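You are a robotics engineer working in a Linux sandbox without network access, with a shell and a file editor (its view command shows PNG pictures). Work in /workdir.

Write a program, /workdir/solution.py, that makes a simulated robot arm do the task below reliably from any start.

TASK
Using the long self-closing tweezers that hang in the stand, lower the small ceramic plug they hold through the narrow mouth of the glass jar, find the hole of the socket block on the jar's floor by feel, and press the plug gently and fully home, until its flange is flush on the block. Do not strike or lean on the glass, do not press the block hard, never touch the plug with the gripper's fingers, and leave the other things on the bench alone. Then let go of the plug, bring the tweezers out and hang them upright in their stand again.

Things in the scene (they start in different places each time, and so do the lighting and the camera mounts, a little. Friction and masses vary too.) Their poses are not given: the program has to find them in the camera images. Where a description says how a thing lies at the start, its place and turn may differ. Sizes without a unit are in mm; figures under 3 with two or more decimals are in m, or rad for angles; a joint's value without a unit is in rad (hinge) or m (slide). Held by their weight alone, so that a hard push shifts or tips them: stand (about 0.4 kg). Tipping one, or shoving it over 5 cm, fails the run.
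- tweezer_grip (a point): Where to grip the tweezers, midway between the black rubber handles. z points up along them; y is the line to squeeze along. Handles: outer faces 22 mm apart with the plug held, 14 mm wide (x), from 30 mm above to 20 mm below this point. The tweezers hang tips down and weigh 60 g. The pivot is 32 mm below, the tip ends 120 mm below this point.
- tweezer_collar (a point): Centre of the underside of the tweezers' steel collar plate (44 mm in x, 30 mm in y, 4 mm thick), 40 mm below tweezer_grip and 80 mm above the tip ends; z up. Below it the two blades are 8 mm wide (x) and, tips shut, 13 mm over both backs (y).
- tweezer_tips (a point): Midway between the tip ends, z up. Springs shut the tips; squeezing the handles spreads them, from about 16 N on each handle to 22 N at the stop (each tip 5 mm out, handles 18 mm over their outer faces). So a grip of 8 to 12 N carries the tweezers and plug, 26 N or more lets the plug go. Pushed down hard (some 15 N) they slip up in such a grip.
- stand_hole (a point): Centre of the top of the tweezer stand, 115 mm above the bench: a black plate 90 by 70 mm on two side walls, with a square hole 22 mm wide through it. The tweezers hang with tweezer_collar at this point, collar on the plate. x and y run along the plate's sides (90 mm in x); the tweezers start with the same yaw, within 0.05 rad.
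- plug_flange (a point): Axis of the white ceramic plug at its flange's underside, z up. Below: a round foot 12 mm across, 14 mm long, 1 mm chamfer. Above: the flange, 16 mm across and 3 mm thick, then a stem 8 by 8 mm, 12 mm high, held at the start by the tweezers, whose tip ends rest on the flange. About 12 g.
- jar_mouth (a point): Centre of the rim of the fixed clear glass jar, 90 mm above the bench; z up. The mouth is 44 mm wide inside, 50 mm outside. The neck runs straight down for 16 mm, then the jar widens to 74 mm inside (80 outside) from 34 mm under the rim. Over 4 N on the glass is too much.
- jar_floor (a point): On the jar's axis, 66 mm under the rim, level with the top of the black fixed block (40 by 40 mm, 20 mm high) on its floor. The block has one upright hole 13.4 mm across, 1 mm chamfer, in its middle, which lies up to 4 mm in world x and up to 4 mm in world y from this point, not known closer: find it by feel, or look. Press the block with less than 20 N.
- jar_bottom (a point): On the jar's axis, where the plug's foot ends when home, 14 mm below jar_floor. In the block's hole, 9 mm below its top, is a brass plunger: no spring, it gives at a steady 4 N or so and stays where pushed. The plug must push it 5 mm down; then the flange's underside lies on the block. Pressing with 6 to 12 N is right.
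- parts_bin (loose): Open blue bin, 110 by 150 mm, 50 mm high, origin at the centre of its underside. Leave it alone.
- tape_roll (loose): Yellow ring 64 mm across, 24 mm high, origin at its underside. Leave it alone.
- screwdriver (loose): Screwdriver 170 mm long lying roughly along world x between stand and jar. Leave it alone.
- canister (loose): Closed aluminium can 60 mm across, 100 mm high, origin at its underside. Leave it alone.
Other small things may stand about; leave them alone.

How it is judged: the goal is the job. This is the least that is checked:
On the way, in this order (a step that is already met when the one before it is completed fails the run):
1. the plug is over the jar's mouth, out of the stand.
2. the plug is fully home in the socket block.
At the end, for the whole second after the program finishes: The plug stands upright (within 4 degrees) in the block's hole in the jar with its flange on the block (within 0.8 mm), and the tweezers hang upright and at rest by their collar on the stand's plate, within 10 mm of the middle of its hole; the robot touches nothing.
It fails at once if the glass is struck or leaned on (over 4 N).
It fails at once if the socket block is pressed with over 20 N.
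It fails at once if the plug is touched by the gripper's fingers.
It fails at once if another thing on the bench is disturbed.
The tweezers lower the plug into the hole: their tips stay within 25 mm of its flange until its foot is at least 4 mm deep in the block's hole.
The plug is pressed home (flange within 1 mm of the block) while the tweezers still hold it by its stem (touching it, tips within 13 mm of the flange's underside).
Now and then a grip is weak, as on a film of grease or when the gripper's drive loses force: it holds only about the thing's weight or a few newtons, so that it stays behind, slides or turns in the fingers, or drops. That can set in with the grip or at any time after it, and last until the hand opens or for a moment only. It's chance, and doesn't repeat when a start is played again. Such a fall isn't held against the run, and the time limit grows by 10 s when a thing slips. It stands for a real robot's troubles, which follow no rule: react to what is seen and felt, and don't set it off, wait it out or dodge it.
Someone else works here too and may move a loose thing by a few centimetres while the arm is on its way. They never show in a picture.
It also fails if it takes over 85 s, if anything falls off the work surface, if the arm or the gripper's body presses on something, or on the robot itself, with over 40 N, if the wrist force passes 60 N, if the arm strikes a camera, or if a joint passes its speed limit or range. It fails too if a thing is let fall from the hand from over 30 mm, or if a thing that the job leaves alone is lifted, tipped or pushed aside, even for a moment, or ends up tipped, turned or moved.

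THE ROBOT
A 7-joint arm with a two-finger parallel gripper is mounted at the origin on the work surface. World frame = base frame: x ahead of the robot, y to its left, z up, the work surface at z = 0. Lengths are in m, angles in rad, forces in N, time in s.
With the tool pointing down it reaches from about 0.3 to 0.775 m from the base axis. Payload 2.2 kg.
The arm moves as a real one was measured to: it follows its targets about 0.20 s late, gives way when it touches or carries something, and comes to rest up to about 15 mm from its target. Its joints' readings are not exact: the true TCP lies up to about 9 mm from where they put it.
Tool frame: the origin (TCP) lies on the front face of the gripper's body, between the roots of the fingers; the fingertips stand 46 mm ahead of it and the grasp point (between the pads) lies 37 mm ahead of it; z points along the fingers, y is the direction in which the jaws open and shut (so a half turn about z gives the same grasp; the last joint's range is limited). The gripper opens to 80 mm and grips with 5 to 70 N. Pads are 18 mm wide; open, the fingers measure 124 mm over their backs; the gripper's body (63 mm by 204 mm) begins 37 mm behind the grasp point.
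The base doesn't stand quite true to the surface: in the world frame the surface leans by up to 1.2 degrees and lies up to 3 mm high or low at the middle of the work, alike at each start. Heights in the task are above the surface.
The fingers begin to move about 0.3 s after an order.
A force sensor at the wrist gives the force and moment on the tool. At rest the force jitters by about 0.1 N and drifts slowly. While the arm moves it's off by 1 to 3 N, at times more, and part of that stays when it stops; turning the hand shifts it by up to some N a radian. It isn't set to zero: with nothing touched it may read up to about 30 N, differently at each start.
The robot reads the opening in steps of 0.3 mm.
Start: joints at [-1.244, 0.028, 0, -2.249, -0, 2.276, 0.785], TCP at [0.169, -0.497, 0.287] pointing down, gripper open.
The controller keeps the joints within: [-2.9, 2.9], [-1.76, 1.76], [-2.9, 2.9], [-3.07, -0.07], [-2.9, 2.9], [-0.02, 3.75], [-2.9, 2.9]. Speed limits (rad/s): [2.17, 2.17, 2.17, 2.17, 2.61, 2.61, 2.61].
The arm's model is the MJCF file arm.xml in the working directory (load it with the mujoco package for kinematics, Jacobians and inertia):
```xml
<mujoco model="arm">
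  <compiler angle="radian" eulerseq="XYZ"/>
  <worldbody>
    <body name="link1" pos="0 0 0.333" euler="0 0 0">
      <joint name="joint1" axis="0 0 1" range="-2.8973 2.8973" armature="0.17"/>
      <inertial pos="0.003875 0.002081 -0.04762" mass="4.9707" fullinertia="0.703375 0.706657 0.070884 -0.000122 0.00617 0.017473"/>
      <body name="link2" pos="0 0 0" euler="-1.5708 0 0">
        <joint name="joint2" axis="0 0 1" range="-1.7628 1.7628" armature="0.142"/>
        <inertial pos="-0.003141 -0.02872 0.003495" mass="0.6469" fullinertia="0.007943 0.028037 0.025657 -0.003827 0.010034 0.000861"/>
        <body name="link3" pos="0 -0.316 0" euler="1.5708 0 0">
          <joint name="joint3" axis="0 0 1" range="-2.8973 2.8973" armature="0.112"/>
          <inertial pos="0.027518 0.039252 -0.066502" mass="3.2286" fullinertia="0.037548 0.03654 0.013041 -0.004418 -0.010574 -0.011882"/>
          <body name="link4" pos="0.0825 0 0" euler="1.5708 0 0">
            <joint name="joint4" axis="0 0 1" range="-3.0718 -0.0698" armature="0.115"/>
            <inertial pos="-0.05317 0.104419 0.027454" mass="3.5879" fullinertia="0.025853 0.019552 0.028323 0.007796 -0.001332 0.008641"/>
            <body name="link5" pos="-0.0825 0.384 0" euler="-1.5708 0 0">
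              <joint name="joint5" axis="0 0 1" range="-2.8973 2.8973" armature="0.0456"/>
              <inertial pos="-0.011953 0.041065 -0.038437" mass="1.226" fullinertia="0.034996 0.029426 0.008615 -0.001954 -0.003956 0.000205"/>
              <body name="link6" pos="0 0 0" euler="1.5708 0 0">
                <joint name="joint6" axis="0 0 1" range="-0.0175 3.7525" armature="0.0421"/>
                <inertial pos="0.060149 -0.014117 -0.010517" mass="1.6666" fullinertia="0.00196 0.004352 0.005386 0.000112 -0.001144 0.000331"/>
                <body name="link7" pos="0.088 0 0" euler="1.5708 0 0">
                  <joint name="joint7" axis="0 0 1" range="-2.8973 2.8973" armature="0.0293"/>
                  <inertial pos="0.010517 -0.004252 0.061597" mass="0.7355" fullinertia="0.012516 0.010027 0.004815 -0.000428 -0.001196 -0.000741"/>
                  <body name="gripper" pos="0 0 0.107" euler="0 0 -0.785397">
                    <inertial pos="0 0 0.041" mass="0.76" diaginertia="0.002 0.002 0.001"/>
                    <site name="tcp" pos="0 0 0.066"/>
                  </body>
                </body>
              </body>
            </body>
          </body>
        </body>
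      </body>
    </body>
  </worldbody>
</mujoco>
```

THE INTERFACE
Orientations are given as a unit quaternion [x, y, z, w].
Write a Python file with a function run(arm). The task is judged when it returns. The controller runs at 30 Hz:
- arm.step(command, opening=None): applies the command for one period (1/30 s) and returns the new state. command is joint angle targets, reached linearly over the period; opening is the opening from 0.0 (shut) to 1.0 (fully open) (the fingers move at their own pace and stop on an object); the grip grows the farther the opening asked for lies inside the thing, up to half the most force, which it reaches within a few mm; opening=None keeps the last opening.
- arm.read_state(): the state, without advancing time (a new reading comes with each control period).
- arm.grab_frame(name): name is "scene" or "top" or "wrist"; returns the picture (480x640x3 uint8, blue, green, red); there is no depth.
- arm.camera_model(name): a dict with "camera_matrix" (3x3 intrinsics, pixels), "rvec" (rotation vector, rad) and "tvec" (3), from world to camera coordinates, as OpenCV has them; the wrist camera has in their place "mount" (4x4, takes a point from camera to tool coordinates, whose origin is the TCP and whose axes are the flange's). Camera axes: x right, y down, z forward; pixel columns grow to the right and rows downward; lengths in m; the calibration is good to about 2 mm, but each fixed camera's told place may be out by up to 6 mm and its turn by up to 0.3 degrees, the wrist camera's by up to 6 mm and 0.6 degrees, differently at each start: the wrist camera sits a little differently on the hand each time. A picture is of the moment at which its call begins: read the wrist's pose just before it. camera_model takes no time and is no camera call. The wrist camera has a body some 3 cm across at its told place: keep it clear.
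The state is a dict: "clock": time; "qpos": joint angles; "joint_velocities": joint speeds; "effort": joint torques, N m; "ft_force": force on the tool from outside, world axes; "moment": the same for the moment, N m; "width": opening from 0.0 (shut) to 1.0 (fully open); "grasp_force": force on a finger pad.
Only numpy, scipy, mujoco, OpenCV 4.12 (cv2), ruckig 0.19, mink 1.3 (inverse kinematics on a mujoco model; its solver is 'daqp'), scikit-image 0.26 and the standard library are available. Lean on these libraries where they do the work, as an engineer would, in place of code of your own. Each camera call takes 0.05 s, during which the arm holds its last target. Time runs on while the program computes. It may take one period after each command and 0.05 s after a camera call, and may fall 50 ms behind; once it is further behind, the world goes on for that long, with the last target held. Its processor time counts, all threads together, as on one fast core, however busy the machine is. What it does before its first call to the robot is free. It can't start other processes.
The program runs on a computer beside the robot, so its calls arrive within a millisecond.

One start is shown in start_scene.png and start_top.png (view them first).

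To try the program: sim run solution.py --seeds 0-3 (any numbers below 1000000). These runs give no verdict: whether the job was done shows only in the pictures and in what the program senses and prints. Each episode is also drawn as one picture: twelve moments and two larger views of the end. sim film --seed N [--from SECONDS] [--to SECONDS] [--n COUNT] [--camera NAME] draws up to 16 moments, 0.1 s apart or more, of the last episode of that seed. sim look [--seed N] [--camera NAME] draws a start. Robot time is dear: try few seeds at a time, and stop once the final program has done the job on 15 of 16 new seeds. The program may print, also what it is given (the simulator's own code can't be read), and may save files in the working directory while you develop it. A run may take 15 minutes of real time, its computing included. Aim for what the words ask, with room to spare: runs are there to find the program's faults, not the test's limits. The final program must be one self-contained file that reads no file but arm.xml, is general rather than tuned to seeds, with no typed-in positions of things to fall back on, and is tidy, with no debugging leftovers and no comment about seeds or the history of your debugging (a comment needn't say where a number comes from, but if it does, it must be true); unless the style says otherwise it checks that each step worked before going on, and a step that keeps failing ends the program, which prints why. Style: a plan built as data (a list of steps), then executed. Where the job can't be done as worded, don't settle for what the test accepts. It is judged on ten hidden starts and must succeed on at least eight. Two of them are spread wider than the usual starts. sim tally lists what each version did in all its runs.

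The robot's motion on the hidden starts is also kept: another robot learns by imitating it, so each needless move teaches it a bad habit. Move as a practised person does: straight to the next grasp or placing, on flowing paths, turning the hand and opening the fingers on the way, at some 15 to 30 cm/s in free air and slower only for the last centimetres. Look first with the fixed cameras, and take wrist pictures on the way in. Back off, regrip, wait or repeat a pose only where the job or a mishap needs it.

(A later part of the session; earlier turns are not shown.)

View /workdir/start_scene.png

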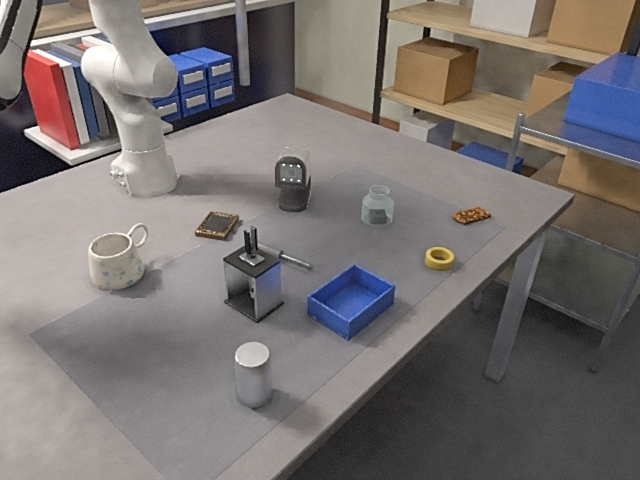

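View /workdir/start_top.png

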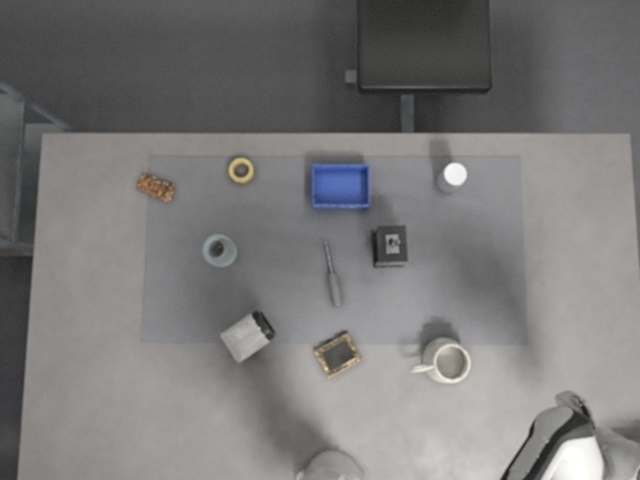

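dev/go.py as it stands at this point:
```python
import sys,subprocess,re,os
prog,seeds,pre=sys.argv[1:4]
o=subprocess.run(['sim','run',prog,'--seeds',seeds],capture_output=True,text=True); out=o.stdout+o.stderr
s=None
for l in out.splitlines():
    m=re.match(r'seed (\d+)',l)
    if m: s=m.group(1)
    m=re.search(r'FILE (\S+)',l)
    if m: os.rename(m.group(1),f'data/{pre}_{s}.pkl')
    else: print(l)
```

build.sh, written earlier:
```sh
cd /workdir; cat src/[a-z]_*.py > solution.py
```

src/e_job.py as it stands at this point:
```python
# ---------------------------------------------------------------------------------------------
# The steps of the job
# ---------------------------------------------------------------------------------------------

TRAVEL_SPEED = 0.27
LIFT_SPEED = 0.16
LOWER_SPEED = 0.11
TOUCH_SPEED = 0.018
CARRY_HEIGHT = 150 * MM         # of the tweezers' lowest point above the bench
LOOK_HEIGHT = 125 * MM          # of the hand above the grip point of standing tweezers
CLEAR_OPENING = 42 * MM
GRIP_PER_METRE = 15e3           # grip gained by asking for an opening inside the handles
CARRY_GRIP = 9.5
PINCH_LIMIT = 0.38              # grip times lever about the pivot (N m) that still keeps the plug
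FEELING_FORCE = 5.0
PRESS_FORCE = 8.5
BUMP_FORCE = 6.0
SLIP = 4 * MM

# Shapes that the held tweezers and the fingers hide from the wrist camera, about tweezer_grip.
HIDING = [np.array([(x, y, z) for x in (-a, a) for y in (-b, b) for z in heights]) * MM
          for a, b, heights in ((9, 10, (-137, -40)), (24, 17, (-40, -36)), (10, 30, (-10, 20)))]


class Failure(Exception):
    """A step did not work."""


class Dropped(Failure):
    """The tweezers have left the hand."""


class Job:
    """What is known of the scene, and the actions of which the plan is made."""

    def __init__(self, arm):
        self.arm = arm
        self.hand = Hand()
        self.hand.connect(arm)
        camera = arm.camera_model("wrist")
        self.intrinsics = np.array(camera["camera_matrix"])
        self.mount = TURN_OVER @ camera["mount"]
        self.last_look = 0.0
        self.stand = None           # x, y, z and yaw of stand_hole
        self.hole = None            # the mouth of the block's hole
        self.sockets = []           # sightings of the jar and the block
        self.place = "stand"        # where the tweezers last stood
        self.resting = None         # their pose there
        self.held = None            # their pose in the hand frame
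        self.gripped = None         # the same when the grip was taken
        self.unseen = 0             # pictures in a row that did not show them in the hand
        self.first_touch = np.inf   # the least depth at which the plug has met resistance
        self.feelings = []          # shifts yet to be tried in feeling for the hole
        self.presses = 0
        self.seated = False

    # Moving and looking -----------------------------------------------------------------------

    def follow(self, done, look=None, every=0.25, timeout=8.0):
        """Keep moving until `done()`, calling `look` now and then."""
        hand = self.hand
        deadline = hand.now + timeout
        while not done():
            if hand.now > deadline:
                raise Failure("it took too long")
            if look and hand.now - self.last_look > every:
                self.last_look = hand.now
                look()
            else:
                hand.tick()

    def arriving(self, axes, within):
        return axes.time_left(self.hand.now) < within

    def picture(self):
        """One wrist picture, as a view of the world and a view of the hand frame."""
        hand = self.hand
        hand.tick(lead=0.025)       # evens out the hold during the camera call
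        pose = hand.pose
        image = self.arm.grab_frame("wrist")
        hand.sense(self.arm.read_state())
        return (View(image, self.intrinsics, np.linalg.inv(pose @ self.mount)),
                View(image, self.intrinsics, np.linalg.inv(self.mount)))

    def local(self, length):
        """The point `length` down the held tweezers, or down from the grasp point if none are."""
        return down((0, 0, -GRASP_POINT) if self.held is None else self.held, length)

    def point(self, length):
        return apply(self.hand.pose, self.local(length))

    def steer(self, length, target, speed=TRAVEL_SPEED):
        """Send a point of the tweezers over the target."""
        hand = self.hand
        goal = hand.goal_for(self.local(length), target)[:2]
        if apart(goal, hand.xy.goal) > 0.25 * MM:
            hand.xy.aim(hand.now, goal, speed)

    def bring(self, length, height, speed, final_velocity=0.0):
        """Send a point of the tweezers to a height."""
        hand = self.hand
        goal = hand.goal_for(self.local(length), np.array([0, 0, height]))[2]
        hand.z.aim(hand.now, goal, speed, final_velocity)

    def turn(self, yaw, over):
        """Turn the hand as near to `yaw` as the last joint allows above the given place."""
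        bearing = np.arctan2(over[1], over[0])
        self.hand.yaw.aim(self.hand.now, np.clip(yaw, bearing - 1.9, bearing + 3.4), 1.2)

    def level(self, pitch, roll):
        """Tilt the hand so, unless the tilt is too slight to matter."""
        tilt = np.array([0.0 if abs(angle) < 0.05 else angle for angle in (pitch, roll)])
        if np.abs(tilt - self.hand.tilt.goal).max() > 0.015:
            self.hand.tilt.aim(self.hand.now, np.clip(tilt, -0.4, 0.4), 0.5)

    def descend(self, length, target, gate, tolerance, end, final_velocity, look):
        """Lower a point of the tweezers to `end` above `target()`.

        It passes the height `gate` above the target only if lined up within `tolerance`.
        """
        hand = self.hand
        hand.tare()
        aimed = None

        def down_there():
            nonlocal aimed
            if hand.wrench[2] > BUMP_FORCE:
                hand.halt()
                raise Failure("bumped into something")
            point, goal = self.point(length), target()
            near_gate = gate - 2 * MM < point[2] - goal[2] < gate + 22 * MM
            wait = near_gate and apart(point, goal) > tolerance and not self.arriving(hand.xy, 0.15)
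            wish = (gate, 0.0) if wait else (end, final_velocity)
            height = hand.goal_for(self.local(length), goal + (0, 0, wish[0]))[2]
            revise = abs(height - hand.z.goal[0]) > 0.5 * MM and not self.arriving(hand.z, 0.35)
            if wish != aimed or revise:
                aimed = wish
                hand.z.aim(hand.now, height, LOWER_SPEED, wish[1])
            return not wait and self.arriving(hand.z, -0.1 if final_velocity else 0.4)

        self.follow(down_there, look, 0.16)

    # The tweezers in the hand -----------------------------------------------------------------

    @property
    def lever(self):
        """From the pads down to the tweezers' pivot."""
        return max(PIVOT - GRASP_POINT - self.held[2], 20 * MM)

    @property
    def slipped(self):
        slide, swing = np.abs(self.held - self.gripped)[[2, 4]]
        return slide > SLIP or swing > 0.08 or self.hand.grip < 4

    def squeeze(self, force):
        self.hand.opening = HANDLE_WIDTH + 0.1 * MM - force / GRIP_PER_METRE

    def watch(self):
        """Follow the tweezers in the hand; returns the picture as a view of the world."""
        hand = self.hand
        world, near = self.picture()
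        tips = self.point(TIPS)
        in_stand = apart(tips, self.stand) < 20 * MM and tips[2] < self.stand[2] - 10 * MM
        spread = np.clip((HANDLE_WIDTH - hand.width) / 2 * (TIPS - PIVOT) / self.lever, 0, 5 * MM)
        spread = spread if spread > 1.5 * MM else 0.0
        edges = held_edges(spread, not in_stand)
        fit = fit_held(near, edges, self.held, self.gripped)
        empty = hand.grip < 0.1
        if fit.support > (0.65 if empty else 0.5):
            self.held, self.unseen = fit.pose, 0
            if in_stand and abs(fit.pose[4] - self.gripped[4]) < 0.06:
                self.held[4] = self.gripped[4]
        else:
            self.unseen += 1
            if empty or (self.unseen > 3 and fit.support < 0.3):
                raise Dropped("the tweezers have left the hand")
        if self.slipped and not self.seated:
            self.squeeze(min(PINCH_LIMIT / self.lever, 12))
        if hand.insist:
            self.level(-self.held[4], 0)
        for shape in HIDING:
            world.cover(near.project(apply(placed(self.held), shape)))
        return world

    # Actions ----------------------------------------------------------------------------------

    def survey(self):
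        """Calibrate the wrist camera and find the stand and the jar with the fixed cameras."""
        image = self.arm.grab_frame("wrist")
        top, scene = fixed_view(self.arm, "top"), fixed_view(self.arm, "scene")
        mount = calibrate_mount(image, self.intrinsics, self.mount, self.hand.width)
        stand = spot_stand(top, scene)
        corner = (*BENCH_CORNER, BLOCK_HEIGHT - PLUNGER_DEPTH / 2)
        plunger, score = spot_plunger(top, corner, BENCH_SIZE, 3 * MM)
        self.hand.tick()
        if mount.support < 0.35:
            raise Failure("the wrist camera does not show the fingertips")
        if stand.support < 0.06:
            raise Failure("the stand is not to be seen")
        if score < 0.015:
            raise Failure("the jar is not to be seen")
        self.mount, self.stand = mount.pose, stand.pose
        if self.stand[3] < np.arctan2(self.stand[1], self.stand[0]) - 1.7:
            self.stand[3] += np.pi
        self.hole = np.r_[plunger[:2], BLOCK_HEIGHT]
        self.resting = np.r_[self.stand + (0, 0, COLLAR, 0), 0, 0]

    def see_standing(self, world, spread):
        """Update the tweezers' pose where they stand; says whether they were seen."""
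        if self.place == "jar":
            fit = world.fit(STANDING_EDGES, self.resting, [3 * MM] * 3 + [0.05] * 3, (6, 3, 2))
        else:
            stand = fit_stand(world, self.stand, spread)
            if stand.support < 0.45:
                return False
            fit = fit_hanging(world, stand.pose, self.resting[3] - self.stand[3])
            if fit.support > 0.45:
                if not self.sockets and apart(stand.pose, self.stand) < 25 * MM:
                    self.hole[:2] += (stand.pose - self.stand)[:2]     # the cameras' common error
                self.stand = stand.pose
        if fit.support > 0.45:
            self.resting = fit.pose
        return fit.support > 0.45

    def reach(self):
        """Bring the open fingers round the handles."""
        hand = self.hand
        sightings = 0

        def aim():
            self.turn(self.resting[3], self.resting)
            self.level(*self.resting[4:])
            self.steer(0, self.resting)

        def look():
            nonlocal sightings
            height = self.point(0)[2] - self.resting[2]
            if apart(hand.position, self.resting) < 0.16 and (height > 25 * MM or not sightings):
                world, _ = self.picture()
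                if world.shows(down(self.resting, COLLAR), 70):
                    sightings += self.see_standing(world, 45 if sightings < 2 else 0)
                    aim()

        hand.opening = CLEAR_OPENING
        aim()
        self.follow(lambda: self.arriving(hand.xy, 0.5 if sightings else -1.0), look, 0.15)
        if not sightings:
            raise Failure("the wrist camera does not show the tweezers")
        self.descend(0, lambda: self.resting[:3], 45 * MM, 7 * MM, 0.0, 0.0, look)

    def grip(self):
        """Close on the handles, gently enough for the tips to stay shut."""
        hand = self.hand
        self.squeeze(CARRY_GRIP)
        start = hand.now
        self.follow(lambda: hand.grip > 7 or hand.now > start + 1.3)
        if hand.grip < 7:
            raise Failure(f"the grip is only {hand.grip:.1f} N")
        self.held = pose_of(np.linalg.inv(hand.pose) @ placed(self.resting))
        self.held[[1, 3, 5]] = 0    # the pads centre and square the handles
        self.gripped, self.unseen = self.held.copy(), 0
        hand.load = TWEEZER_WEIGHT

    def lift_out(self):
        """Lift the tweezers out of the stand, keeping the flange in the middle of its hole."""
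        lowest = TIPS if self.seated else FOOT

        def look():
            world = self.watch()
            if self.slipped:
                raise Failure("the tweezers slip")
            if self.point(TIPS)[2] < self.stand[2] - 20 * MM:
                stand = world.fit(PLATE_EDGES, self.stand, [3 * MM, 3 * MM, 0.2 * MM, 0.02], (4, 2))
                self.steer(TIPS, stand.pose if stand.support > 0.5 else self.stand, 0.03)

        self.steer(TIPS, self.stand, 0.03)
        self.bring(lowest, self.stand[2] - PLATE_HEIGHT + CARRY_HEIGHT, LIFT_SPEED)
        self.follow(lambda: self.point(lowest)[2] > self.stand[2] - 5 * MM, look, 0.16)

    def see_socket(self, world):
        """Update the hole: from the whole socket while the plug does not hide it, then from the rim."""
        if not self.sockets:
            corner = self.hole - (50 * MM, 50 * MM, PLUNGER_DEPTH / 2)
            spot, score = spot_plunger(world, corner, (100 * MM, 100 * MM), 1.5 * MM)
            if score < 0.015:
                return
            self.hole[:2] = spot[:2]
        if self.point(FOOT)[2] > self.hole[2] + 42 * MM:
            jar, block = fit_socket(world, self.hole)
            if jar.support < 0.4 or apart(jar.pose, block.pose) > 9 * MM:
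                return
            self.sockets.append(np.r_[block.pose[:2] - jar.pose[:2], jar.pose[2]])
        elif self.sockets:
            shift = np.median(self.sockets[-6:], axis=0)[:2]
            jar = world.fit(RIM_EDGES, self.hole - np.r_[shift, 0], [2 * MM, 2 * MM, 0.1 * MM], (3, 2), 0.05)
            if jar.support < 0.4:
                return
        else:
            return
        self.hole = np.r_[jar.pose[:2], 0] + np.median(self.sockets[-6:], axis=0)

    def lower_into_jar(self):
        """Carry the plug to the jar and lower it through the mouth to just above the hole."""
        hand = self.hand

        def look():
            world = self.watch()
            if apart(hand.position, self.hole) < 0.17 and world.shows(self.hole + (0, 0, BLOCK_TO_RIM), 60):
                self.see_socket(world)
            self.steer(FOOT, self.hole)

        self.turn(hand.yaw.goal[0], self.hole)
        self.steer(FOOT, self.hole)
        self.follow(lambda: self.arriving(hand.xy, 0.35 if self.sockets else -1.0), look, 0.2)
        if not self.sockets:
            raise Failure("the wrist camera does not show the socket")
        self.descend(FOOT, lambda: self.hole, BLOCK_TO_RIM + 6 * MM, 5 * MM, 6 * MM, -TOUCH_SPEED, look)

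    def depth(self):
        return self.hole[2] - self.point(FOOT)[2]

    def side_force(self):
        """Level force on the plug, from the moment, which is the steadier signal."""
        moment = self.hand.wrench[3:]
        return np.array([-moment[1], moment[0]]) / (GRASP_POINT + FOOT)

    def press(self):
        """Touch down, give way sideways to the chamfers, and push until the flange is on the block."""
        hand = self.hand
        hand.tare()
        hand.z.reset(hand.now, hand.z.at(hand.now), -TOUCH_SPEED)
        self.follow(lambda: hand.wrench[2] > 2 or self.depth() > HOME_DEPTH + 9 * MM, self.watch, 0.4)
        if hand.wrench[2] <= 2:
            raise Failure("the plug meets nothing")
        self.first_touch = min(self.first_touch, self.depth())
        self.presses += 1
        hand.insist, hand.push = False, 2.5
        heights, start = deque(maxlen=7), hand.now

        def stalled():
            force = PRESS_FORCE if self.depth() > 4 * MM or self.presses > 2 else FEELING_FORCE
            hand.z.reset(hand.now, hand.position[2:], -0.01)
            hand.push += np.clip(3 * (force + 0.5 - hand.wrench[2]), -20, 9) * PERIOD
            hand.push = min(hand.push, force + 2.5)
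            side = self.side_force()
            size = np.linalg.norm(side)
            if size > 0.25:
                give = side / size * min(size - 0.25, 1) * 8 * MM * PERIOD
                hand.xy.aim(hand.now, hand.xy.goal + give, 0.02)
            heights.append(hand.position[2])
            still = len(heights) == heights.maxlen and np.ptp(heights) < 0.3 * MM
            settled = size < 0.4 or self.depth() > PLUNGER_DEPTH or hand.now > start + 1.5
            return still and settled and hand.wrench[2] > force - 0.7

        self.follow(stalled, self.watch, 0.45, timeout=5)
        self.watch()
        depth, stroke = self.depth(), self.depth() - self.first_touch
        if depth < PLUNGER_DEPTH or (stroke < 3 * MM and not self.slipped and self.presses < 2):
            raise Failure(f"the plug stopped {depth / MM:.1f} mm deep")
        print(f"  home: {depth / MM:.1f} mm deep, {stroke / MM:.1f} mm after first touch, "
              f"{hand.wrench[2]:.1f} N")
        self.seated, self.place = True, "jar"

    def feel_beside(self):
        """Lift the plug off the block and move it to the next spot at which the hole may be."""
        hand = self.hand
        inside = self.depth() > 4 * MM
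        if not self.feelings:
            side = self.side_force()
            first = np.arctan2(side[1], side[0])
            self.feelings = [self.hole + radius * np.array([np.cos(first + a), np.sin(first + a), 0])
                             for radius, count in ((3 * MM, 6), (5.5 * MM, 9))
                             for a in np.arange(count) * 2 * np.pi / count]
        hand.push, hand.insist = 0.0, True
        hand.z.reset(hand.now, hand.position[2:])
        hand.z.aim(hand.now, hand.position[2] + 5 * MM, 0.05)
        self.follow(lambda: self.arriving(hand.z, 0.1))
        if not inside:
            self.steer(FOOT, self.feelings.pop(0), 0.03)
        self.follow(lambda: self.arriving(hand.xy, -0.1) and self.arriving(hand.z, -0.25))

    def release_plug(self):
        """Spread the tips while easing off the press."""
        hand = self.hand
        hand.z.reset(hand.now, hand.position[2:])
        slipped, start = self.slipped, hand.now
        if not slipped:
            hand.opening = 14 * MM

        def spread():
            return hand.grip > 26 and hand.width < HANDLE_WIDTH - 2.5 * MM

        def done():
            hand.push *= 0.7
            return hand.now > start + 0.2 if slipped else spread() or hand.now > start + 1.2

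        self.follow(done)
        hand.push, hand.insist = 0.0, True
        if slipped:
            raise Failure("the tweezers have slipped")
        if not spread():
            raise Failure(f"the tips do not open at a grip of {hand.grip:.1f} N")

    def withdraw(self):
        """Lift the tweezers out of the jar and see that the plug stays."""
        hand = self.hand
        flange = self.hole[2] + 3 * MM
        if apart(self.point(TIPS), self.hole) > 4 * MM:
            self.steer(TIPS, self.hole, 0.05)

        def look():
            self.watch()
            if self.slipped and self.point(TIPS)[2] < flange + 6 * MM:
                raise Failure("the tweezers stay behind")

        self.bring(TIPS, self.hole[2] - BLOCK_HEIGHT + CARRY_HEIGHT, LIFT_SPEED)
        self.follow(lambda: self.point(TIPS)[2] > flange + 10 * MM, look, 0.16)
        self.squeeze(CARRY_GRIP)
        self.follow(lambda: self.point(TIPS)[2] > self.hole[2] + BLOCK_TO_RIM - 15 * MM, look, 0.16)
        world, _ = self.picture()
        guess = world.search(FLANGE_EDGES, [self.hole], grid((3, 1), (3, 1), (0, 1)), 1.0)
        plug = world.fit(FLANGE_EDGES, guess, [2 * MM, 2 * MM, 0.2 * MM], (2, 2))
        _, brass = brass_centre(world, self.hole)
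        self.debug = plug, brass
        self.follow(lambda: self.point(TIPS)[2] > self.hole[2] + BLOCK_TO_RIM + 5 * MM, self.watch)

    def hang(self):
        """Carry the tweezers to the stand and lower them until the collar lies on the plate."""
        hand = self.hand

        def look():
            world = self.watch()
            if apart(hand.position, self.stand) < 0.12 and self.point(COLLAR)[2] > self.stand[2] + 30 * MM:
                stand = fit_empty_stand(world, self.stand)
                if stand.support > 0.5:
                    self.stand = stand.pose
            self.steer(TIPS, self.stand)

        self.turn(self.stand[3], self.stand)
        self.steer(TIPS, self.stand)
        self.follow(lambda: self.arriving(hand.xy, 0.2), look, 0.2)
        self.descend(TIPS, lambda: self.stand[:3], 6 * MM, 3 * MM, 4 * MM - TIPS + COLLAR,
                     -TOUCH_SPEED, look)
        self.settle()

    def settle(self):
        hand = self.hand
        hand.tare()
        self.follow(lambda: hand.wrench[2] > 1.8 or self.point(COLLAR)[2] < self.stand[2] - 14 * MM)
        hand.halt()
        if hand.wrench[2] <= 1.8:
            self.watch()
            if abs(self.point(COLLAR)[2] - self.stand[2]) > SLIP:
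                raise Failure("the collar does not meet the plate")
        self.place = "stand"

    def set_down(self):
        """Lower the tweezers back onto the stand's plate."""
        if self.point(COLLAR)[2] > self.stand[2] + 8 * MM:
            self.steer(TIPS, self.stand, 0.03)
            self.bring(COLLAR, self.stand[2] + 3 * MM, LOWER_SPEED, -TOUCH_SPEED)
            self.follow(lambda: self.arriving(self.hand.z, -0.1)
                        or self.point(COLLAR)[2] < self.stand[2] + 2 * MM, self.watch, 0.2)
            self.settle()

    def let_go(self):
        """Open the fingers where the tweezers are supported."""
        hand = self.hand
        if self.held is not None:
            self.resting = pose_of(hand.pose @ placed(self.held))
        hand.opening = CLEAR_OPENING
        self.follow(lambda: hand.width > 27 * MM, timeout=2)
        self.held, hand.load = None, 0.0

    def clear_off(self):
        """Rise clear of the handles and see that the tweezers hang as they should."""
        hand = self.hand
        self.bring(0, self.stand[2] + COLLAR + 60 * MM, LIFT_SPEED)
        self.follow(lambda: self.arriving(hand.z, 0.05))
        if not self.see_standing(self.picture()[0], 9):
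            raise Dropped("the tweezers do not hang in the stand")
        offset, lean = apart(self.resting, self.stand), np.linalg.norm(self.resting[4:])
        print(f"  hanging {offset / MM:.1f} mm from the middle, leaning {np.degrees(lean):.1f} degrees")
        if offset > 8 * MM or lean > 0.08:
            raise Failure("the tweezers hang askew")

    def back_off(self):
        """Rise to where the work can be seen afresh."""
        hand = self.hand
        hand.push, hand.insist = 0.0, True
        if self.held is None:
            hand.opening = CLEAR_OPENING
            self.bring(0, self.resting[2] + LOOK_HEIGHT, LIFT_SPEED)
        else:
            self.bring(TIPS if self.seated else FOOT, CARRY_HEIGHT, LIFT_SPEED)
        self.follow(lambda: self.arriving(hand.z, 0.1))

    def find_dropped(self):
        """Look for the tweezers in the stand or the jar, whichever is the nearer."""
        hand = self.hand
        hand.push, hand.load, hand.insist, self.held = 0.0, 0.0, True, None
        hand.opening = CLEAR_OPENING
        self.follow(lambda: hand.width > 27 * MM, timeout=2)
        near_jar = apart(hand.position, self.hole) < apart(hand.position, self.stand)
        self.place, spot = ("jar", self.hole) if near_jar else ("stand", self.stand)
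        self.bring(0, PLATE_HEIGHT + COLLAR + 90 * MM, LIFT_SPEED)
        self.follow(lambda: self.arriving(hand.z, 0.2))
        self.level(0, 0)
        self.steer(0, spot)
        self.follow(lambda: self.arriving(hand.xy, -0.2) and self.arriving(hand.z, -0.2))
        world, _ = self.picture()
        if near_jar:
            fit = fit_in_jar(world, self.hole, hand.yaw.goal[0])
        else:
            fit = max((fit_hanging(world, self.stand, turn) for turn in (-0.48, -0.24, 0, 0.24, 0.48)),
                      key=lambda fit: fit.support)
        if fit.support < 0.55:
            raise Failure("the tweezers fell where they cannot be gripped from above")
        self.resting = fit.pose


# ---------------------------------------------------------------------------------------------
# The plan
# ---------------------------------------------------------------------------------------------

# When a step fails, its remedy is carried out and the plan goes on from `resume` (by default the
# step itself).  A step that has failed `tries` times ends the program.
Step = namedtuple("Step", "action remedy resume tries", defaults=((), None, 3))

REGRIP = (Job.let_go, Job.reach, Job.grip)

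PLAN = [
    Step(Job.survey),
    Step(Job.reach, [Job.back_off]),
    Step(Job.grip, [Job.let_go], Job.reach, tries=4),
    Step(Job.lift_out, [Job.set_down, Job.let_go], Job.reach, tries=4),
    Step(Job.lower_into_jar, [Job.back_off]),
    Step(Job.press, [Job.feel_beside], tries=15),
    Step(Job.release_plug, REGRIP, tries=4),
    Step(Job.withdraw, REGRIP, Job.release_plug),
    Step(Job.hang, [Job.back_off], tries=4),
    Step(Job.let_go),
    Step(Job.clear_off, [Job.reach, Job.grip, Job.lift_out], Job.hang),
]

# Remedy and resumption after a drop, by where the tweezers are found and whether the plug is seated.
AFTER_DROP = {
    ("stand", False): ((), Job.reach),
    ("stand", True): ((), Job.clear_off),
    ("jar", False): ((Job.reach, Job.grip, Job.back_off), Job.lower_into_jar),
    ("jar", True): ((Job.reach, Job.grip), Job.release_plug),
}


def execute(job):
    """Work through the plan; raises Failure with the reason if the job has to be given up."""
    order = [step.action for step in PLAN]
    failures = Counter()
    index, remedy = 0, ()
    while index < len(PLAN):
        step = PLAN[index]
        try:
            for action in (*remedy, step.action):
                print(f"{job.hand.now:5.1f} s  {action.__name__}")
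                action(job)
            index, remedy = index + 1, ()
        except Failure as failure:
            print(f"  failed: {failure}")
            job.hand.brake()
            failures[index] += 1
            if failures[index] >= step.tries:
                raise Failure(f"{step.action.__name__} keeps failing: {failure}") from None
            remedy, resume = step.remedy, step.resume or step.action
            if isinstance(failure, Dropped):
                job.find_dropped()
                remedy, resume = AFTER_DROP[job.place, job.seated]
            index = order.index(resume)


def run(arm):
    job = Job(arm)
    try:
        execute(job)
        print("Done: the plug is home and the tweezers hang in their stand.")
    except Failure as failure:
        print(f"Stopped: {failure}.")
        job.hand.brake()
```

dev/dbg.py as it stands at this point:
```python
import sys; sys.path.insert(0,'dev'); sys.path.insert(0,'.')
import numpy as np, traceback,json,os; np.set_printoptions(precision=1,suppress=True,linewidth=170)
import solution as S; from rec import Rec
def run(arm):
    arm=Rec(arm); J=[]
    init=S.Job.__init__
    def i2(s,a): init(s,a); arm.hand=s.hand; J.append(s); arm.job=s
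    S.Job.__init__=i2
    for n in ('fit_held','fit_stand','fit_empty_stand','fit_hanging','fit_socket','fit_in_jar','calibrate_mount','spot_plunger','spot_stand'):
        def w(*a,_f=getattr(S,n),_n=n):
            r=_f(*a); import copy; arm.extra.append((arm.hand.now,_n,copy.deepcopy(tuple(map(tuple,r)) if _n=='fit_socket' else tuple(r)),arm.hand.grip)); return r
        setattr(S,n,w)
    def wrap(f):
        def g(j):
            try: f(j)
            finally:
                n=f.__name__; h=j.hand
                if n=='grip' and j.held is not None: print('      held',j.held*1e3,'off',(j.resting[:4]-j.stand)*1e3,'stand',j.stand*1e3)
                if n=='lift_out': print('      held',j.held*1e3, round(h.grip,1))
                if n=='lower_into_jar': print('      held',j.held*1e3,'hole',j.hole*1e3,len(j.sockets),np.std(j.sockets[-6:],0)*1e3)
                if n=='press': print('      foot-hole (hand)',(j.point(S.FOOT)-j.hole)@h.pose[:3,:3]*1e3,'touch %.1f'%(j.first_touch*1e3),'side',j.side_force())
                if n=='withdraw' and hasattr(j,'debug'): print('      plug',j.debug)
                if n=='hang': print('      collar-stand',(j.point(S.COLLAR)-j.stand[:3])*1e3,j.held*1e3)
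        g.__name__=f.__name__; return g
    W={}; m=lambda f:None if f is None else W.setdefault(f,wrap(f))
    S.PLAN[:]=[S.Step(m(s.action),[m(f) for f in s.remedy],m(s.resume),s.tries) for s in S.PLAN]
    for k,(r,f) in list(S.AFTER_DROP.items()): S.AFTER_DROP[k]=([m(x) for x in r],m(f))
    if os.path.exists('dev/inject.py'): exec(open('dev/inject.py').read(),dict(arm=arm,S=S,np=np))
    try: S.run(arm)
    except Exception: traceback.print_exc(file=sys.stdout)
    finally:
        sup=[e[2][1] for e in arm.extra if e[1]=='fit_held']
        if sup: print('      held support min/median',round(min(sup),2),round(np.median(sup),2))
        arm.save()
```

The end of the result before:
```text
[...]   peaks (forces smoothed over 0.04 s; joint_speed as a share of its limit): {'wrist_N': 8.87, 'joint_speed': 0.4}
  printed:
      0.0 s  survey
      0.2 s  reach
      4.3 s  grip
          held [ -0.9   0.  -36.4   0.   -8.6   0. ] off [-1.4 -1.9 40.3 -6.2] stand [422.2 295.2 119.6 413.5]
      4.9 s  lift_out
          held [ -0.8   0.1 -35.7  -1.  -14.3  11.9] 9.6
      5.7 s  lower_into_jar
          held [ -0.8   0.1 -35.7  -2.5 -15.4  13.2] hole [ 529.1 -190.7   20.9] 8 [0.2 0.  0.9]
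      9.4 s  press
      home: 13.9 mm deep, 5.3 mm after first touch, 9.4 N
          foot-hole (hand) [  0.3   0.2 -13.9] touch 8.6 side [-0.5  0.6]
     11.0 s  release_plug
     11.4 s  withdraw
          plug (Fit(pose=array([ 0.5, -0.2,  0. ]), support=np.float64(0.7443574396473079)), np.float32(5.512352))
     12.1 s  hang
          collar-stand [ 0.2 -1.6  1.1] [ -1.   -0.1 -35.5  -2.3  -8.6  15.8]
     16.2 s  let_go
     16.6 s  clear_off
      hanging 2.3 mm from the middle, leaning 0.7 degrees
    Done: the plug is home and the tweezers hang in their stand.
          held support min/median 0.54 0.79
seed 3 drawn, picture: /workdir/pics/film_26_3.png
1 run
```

```bash
cd /workdir; python - <<'E'
s=open('src/e_job.py').read()
s=s.replace('''            self.held, self.unseen = fit.pose, 0
            if in_stand and abs(fit.pose[4] - self.gripped[4]) < 0.06:
                self.held[4] = self.gripped[4]
''','''            behind_rim = apart(tips, self.hole) < 20 * MM and tips[2] < self.hole[2] + 35 * MM
            if not (in_stand or behind_rim or spread):
                self.swings.append(fit.pose[4:])
            self.held, self.unseen = np.r_[fit.pose[:4], np.median(self.swings, axis=0)], 0
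''')
s=s.replace("        self.gripped, self.unseen = self.held.copy(), 0\n","        self.gripped, self.unseen = self.held.copy(), 0\n        self.swings = deque([self.held[4:]], maxlen=3)\n")
s=s.replace("        self.unseen = 0   ","        self.swings = None          # their latest pitches and rolls, from pictures that show the tips\n        self.unseen = 0   ")
a=s.index("        world, _ = self.picture()\n        guess = world.search(FLANGE"); b=s.index("    def hang(")
s=s[:a]+'''
    def check_plug(self):
        """While rising on through the neck, see that the plug has stayed in the block."""
        world, _ = self.picture()
        guess = world.search(FLANGE_EDGES, [self.hole], grid((3, 1), (3, 1), (0, 1)), 1.0)
        flange = world.fit(FLANGE_EDGES, guess, [2 * MM, 2 * MM, 0.2 * MM], (2, 2))
        _, brass = brass_centre(world, self.hole)
        self.debug = flange.support, brass
        if brass > 12 and flange.support < 0.55:
            self.seated = False
            raise Failure("the plug has come out with the tweezers")
        self.follow(lambda: self.point(TIPS)[2] > self.hole[2] + BLOCK_TO_RIM + 5 * MM)

'''+s[b:]
s=s.replace('"""Lift the tweezers out of the jar and see that the plug stays."""','"""Lift the tweezers off the plug and let their tips shut again."""')
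s=s.replace("    Step(Job.hang,","    Step(Job.check_plug, [Job.back_off], Job.lower_into_jar),\n    Step(Job.hang,")
s=s.replace('''        hand.z.reset(hand.now, hand.position[2:])
        hand.z.aim(hand.now, hand.position[2] + 5 * MM, 0.05)
''','''        hand.z.reset(hand.now, hand.position[2:])
        if self.presses % 4 == 3:       # feeling does not find it: take another look
            self.bring(FOOT, self.hole[2] + 55 * MM, LOWER_SPEED)
            self.follow(lambda: self.arriving(hand.z, -0.2), self.watch, 0.16)
            self.feelings = []
            return self.lower_into_jar()
        hand.z.aim(hand.now, hand.position[2] + 5 * MM, 0.05)
''')
open('src/e_job.py','w').write(s)
E
sed -i "s/n=='withdraw' and/n=='check_plug' and/" dev/dbg.py; sh dev/build.sh; python dev/go.py dev/dbg.py 5-10 r | grep -v -E "^ +[0-9.]+ s  (survey|let_go|release|check|withd|clear)|printed"
```

```text
seed 5: ran (18.72 s, 0.13 s of it while the program computed)
  peaks (forces smoothed over 0.04 s; joint_speed as a share of its limit): {'wrist_N': 8.88, 'joint_speed': 0.43}
      0.3 s  reach
      4.1 s  grip
          held [ -0.7   0.  -36.8   0.   -6.9   0. ] off [ 0.4 -0.8 40.1  2.3] stand [400.  257.3 118.5 -81.7]
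      4.7 s  lift_out
          held [ -0.8  -0.1 -35.7  -0.3  -8.5   4.7] 10.3
      5.5 s  lower_into_jar
          held [ -0.9  -0.  -35.8   0.1  -9.4  16.2] hole [ 650.2 -263.6   18.4] 9 [0.5 0.3 0.3]
      9.6 s  press
      home: 13.8 mm deep, 6.3 mm after first touch, 9.2 N
          foot-hole (hand) [  0.5   0.  -13.8] touch 7.5 side [-0.4  0.5]
          plug (np.float64(0.8285993763637606), np.float32(1.6128644))
     12.2 s  hang
          collar-stand [ 0.1 -0.6  1.7] [ -0.7  -0.1 -35.1   1.3 -10.8  14. ]
      hanging 0.9 mm from the middle, leaning 0.5 degrees
    Done: the plug is home and the tweezers hang in their stand.
          held support min/median 0.47 0.77
seed 6: ran (16.12 s, 0.08 s of it while the program computed)
  peaks (forces smoothed over 0.04 s; joint_speed as a share of its limit): {'wrist_N': 9.65, 'joint_speed': 0.26}
      0.3 s  reach
      2.8 s  grip
          held [ -0.5   0.  -37.4   0.    2.3   0. ] off [ -1.8  -0.8  39.9 -32.9] stand [ 500.8 -164.4  112.3 -344.3]
      3.4 s  lift_out
          held [ -0.8  -0.1 -36.9   0.2  -0.1   3.7] 9.5
      4.3 s  lower_into_jar
          held [ -0.8  -0.1 -36.9  -1.1  -3.3   7.8] hole [497.  176.6  27.2] 7 [0.3 0.2 0.7]
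      7.5 s  press
      home: 14.5 mm deep, 5.1 mm after first touch, 9.4 N
          foot-hole (hand) [  0.1   0.1 -14.5] touch 9.4 side [-0.5 -0.9]
          plug (np.float64(0.9944914651044509), np.float32(4.4119368))
     10.2 s  hang
          collar-stand [ 0.4 -1.6  0.4] [ -0.6  -0.1 -36.8  -0.5   2.   14.4]
      hanging 2.6 mm from the middle, leaning 0.4 degrees
    Done: the plug is home and the tweezers hang in their stand.
          held support min/median 0.73 0.91
seed 7: ran (16.8 s, 0.12 s of it while the program computed)
  peaks (forces smoothed over 0.04 s; joint_speed as a share of its limit): {'wrist_N': 8.72, 'joint_speed': 0.38}
      0.2 s  reach
      3.8 s  grip
          held [ -0.8   0.  -36.8   0.   -5.4   0. ] off [  0.3  -1.2  40.2 -14.8] stand [432.4 216.5 118.   18.5]
      4.5 s  lift_out
          held [ -0.8   0.2 -36.    2.2  -5.2   4.9] 9.9
      5.3 s  lower_into_jar
          held [ -0.6   0.2 -35.8   0.9  -5.1  10.9] hole [ 561.9 -100.2   22. ] 8 [0.4 0.5 0.6]
      8.3 s  press
      home: 13.7 mm deep, 5.2 mm after first touch, 9.4 N
          foot-hole (hand) [  0.2  -0.2 -13.7] touch 8.5 side [-0.4  0.3]
          plug (np.float64(0.9101742069214446), np.float32(3.276255))
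     11.1 s  hang
          collar-stand [-2.8 -1.7  1.7] [ -0.8   0.  -35.1  -0.3 -36.7  16.1]
      hanging 3.7 mm from the middle, leaning 0.2 degrees
    Done: the plug is home and the tweezers hang in their stand.
          held support min/median 0.64 0.78
seed 8: ran (17.57 s, 0.07 s of it while the program computed)
  peaks (forces smoothed over 0.04 s; joint_speed as a share of its limit): {'wrist_N': 8.79, 'joint_speed': 0.34}
      0.3 s  reach
      3.1 s  grip
          held [ -0.4   0.  -37.5   0.    7.8   0. ] off [ -0.7  -0.1  39.9 -28.6] stand [ 634.6 -272.6  110.6  123. ]
      3.8 s  lift_out
          held [ -0.5   0.3 -37.   -1.    3.3  -3.4] 9.5
      4.7 s  lower_into_jar
          held [ -0.5   0.2 -37.    1.1  -2.   -7.4] hole [590.1 269.1  27.3] 7 [0.2 0.4 0.7]
      8.3 s  press
      home: 13.0 mm deep, 5.4 mm after first touch, 9.0 N
          foot-hole (hand) [  0.3  -0.2 -13. ] touch 7.6 side [-0.5 -0.2]
          plug (np.float64(0.7468382985212791), np.float32(1.3548605))
     11.0 s  hang
          collar-stand [0.1 0.1 0.7] [ -0.5   0.2 -36.6  -0.5  -5.4  -5.9]
      hanging 0.9 mm from the middle, leaning 0.1 degrees
    Done: the plug is home and the tweezers hang in their stand.
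          held support min/median 0.65 0.91
seed 9: ran (18.67 s, 0.07 s of it while the program computed)
  peaks (forces smoothed over 0.04 s; joint_speed as a share of its limit): {'wrist_N': 9.14, 'joint_speed': 0.39}
      0.2 s  reach
      4.3 s  grip
          held [ -0.6   0.  -36.8   0.  -16.2   0. ] off [ -1.3  -1.   40.5 -42.5] stand [506.  247.4 117.9 389.7]
      4.9 s  lift_out
          held [ -0.8   0.1 -35.5  -0.4 -17.7   2.1] 9.6
      5.8 s  lower_into_jar
          held [ -0.9   0.1 -35.6   0.8 -21.7   6.7] hole [ 649.5 -306.5   18.4] 9 [0.6 0.2 0.7]
      9.7 s  press
      home: 13.1 mm deep, 5.2 mm after first touch, 9.6 N
          foot-hole (hand) [  0.2  -0.1 -13.1] touch 7.9 side [-0.5  0.6]
          plug (np.float64(0.7463311809517253), np.float32(0.78819245))
     12.4 s  hang
          collar-stand [-2.4 -1.6  2.2] [ -0.7   0.1 -35.   -1.1 -41.3   3.5]
      hanging 4.7 mm from the middle, leaning 1.1 degrees
    Done: the plug is home and the tweezers hang in their stand.
          held support min/median 0.64 0.92
seed 10: ran (15.77 s, 0.05 s of it while the program computed)
  peaks (forces smoothed over 0.04 s; joint_speed as a share of its limit): {'wrist_N': 8.93, 'joint_speed': 0.33}
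      0.2 s  reach
      3.1 s  grip
          held [ -0.7   0.  -37.2   0.    2.3   0. ] off [-0.2  0.4 39.9 11.2] stand [ 635.7 -192.   111.7    5.7]
      3.8 s  lift_out
          held [ -0.9  -0.1 -36.8  -0.6  -2.4   2.4] 9.5
      4.6 s  lower_into_jar
          held [ -1.   -0.2 -36.9   0.5  -7.8   5.3] hole [502.5  92.4  24.4] 8 [0.2 0.6 0.5]
      7.4 s  press
      home: 13.4 mm deep, 4.9 mm after first touch, 9.6 N
          foot-hole (hand) [  0.6  -0.1 -13.4] touch 8.6 side [-0.6  0. ]
          plug (np.float64(0.7439653086479256), np.float32(1.699904))
     10.1 s  hang
          collar-stand [-0.4 -0.8  1.3] [ -0.7  -0.2 -35.7  -1.3  -8.    7. ]
      hanging 1.8 mm from the middle, leaning 0.5 degrees
    Done: the plug is home and the tweezers hang in their stand.
          held support min/median 0.7 0.91
seed 5 drawn, picture: /workdir/pics/film_32_5.png
seed 6 drawn, picture: /workdir/pics/film_32_6.png
seed 7 drawn, picture: /workdir/pics/film_32_7.png
seed 8 drawn, picture: /workdir/pics/film_32_8.png
seed 9 drawn, picture: /workdir/pics/film_32_9.png
seed 10 drawn, picture: /workdir/pics/film_32_10.png
6 run
```

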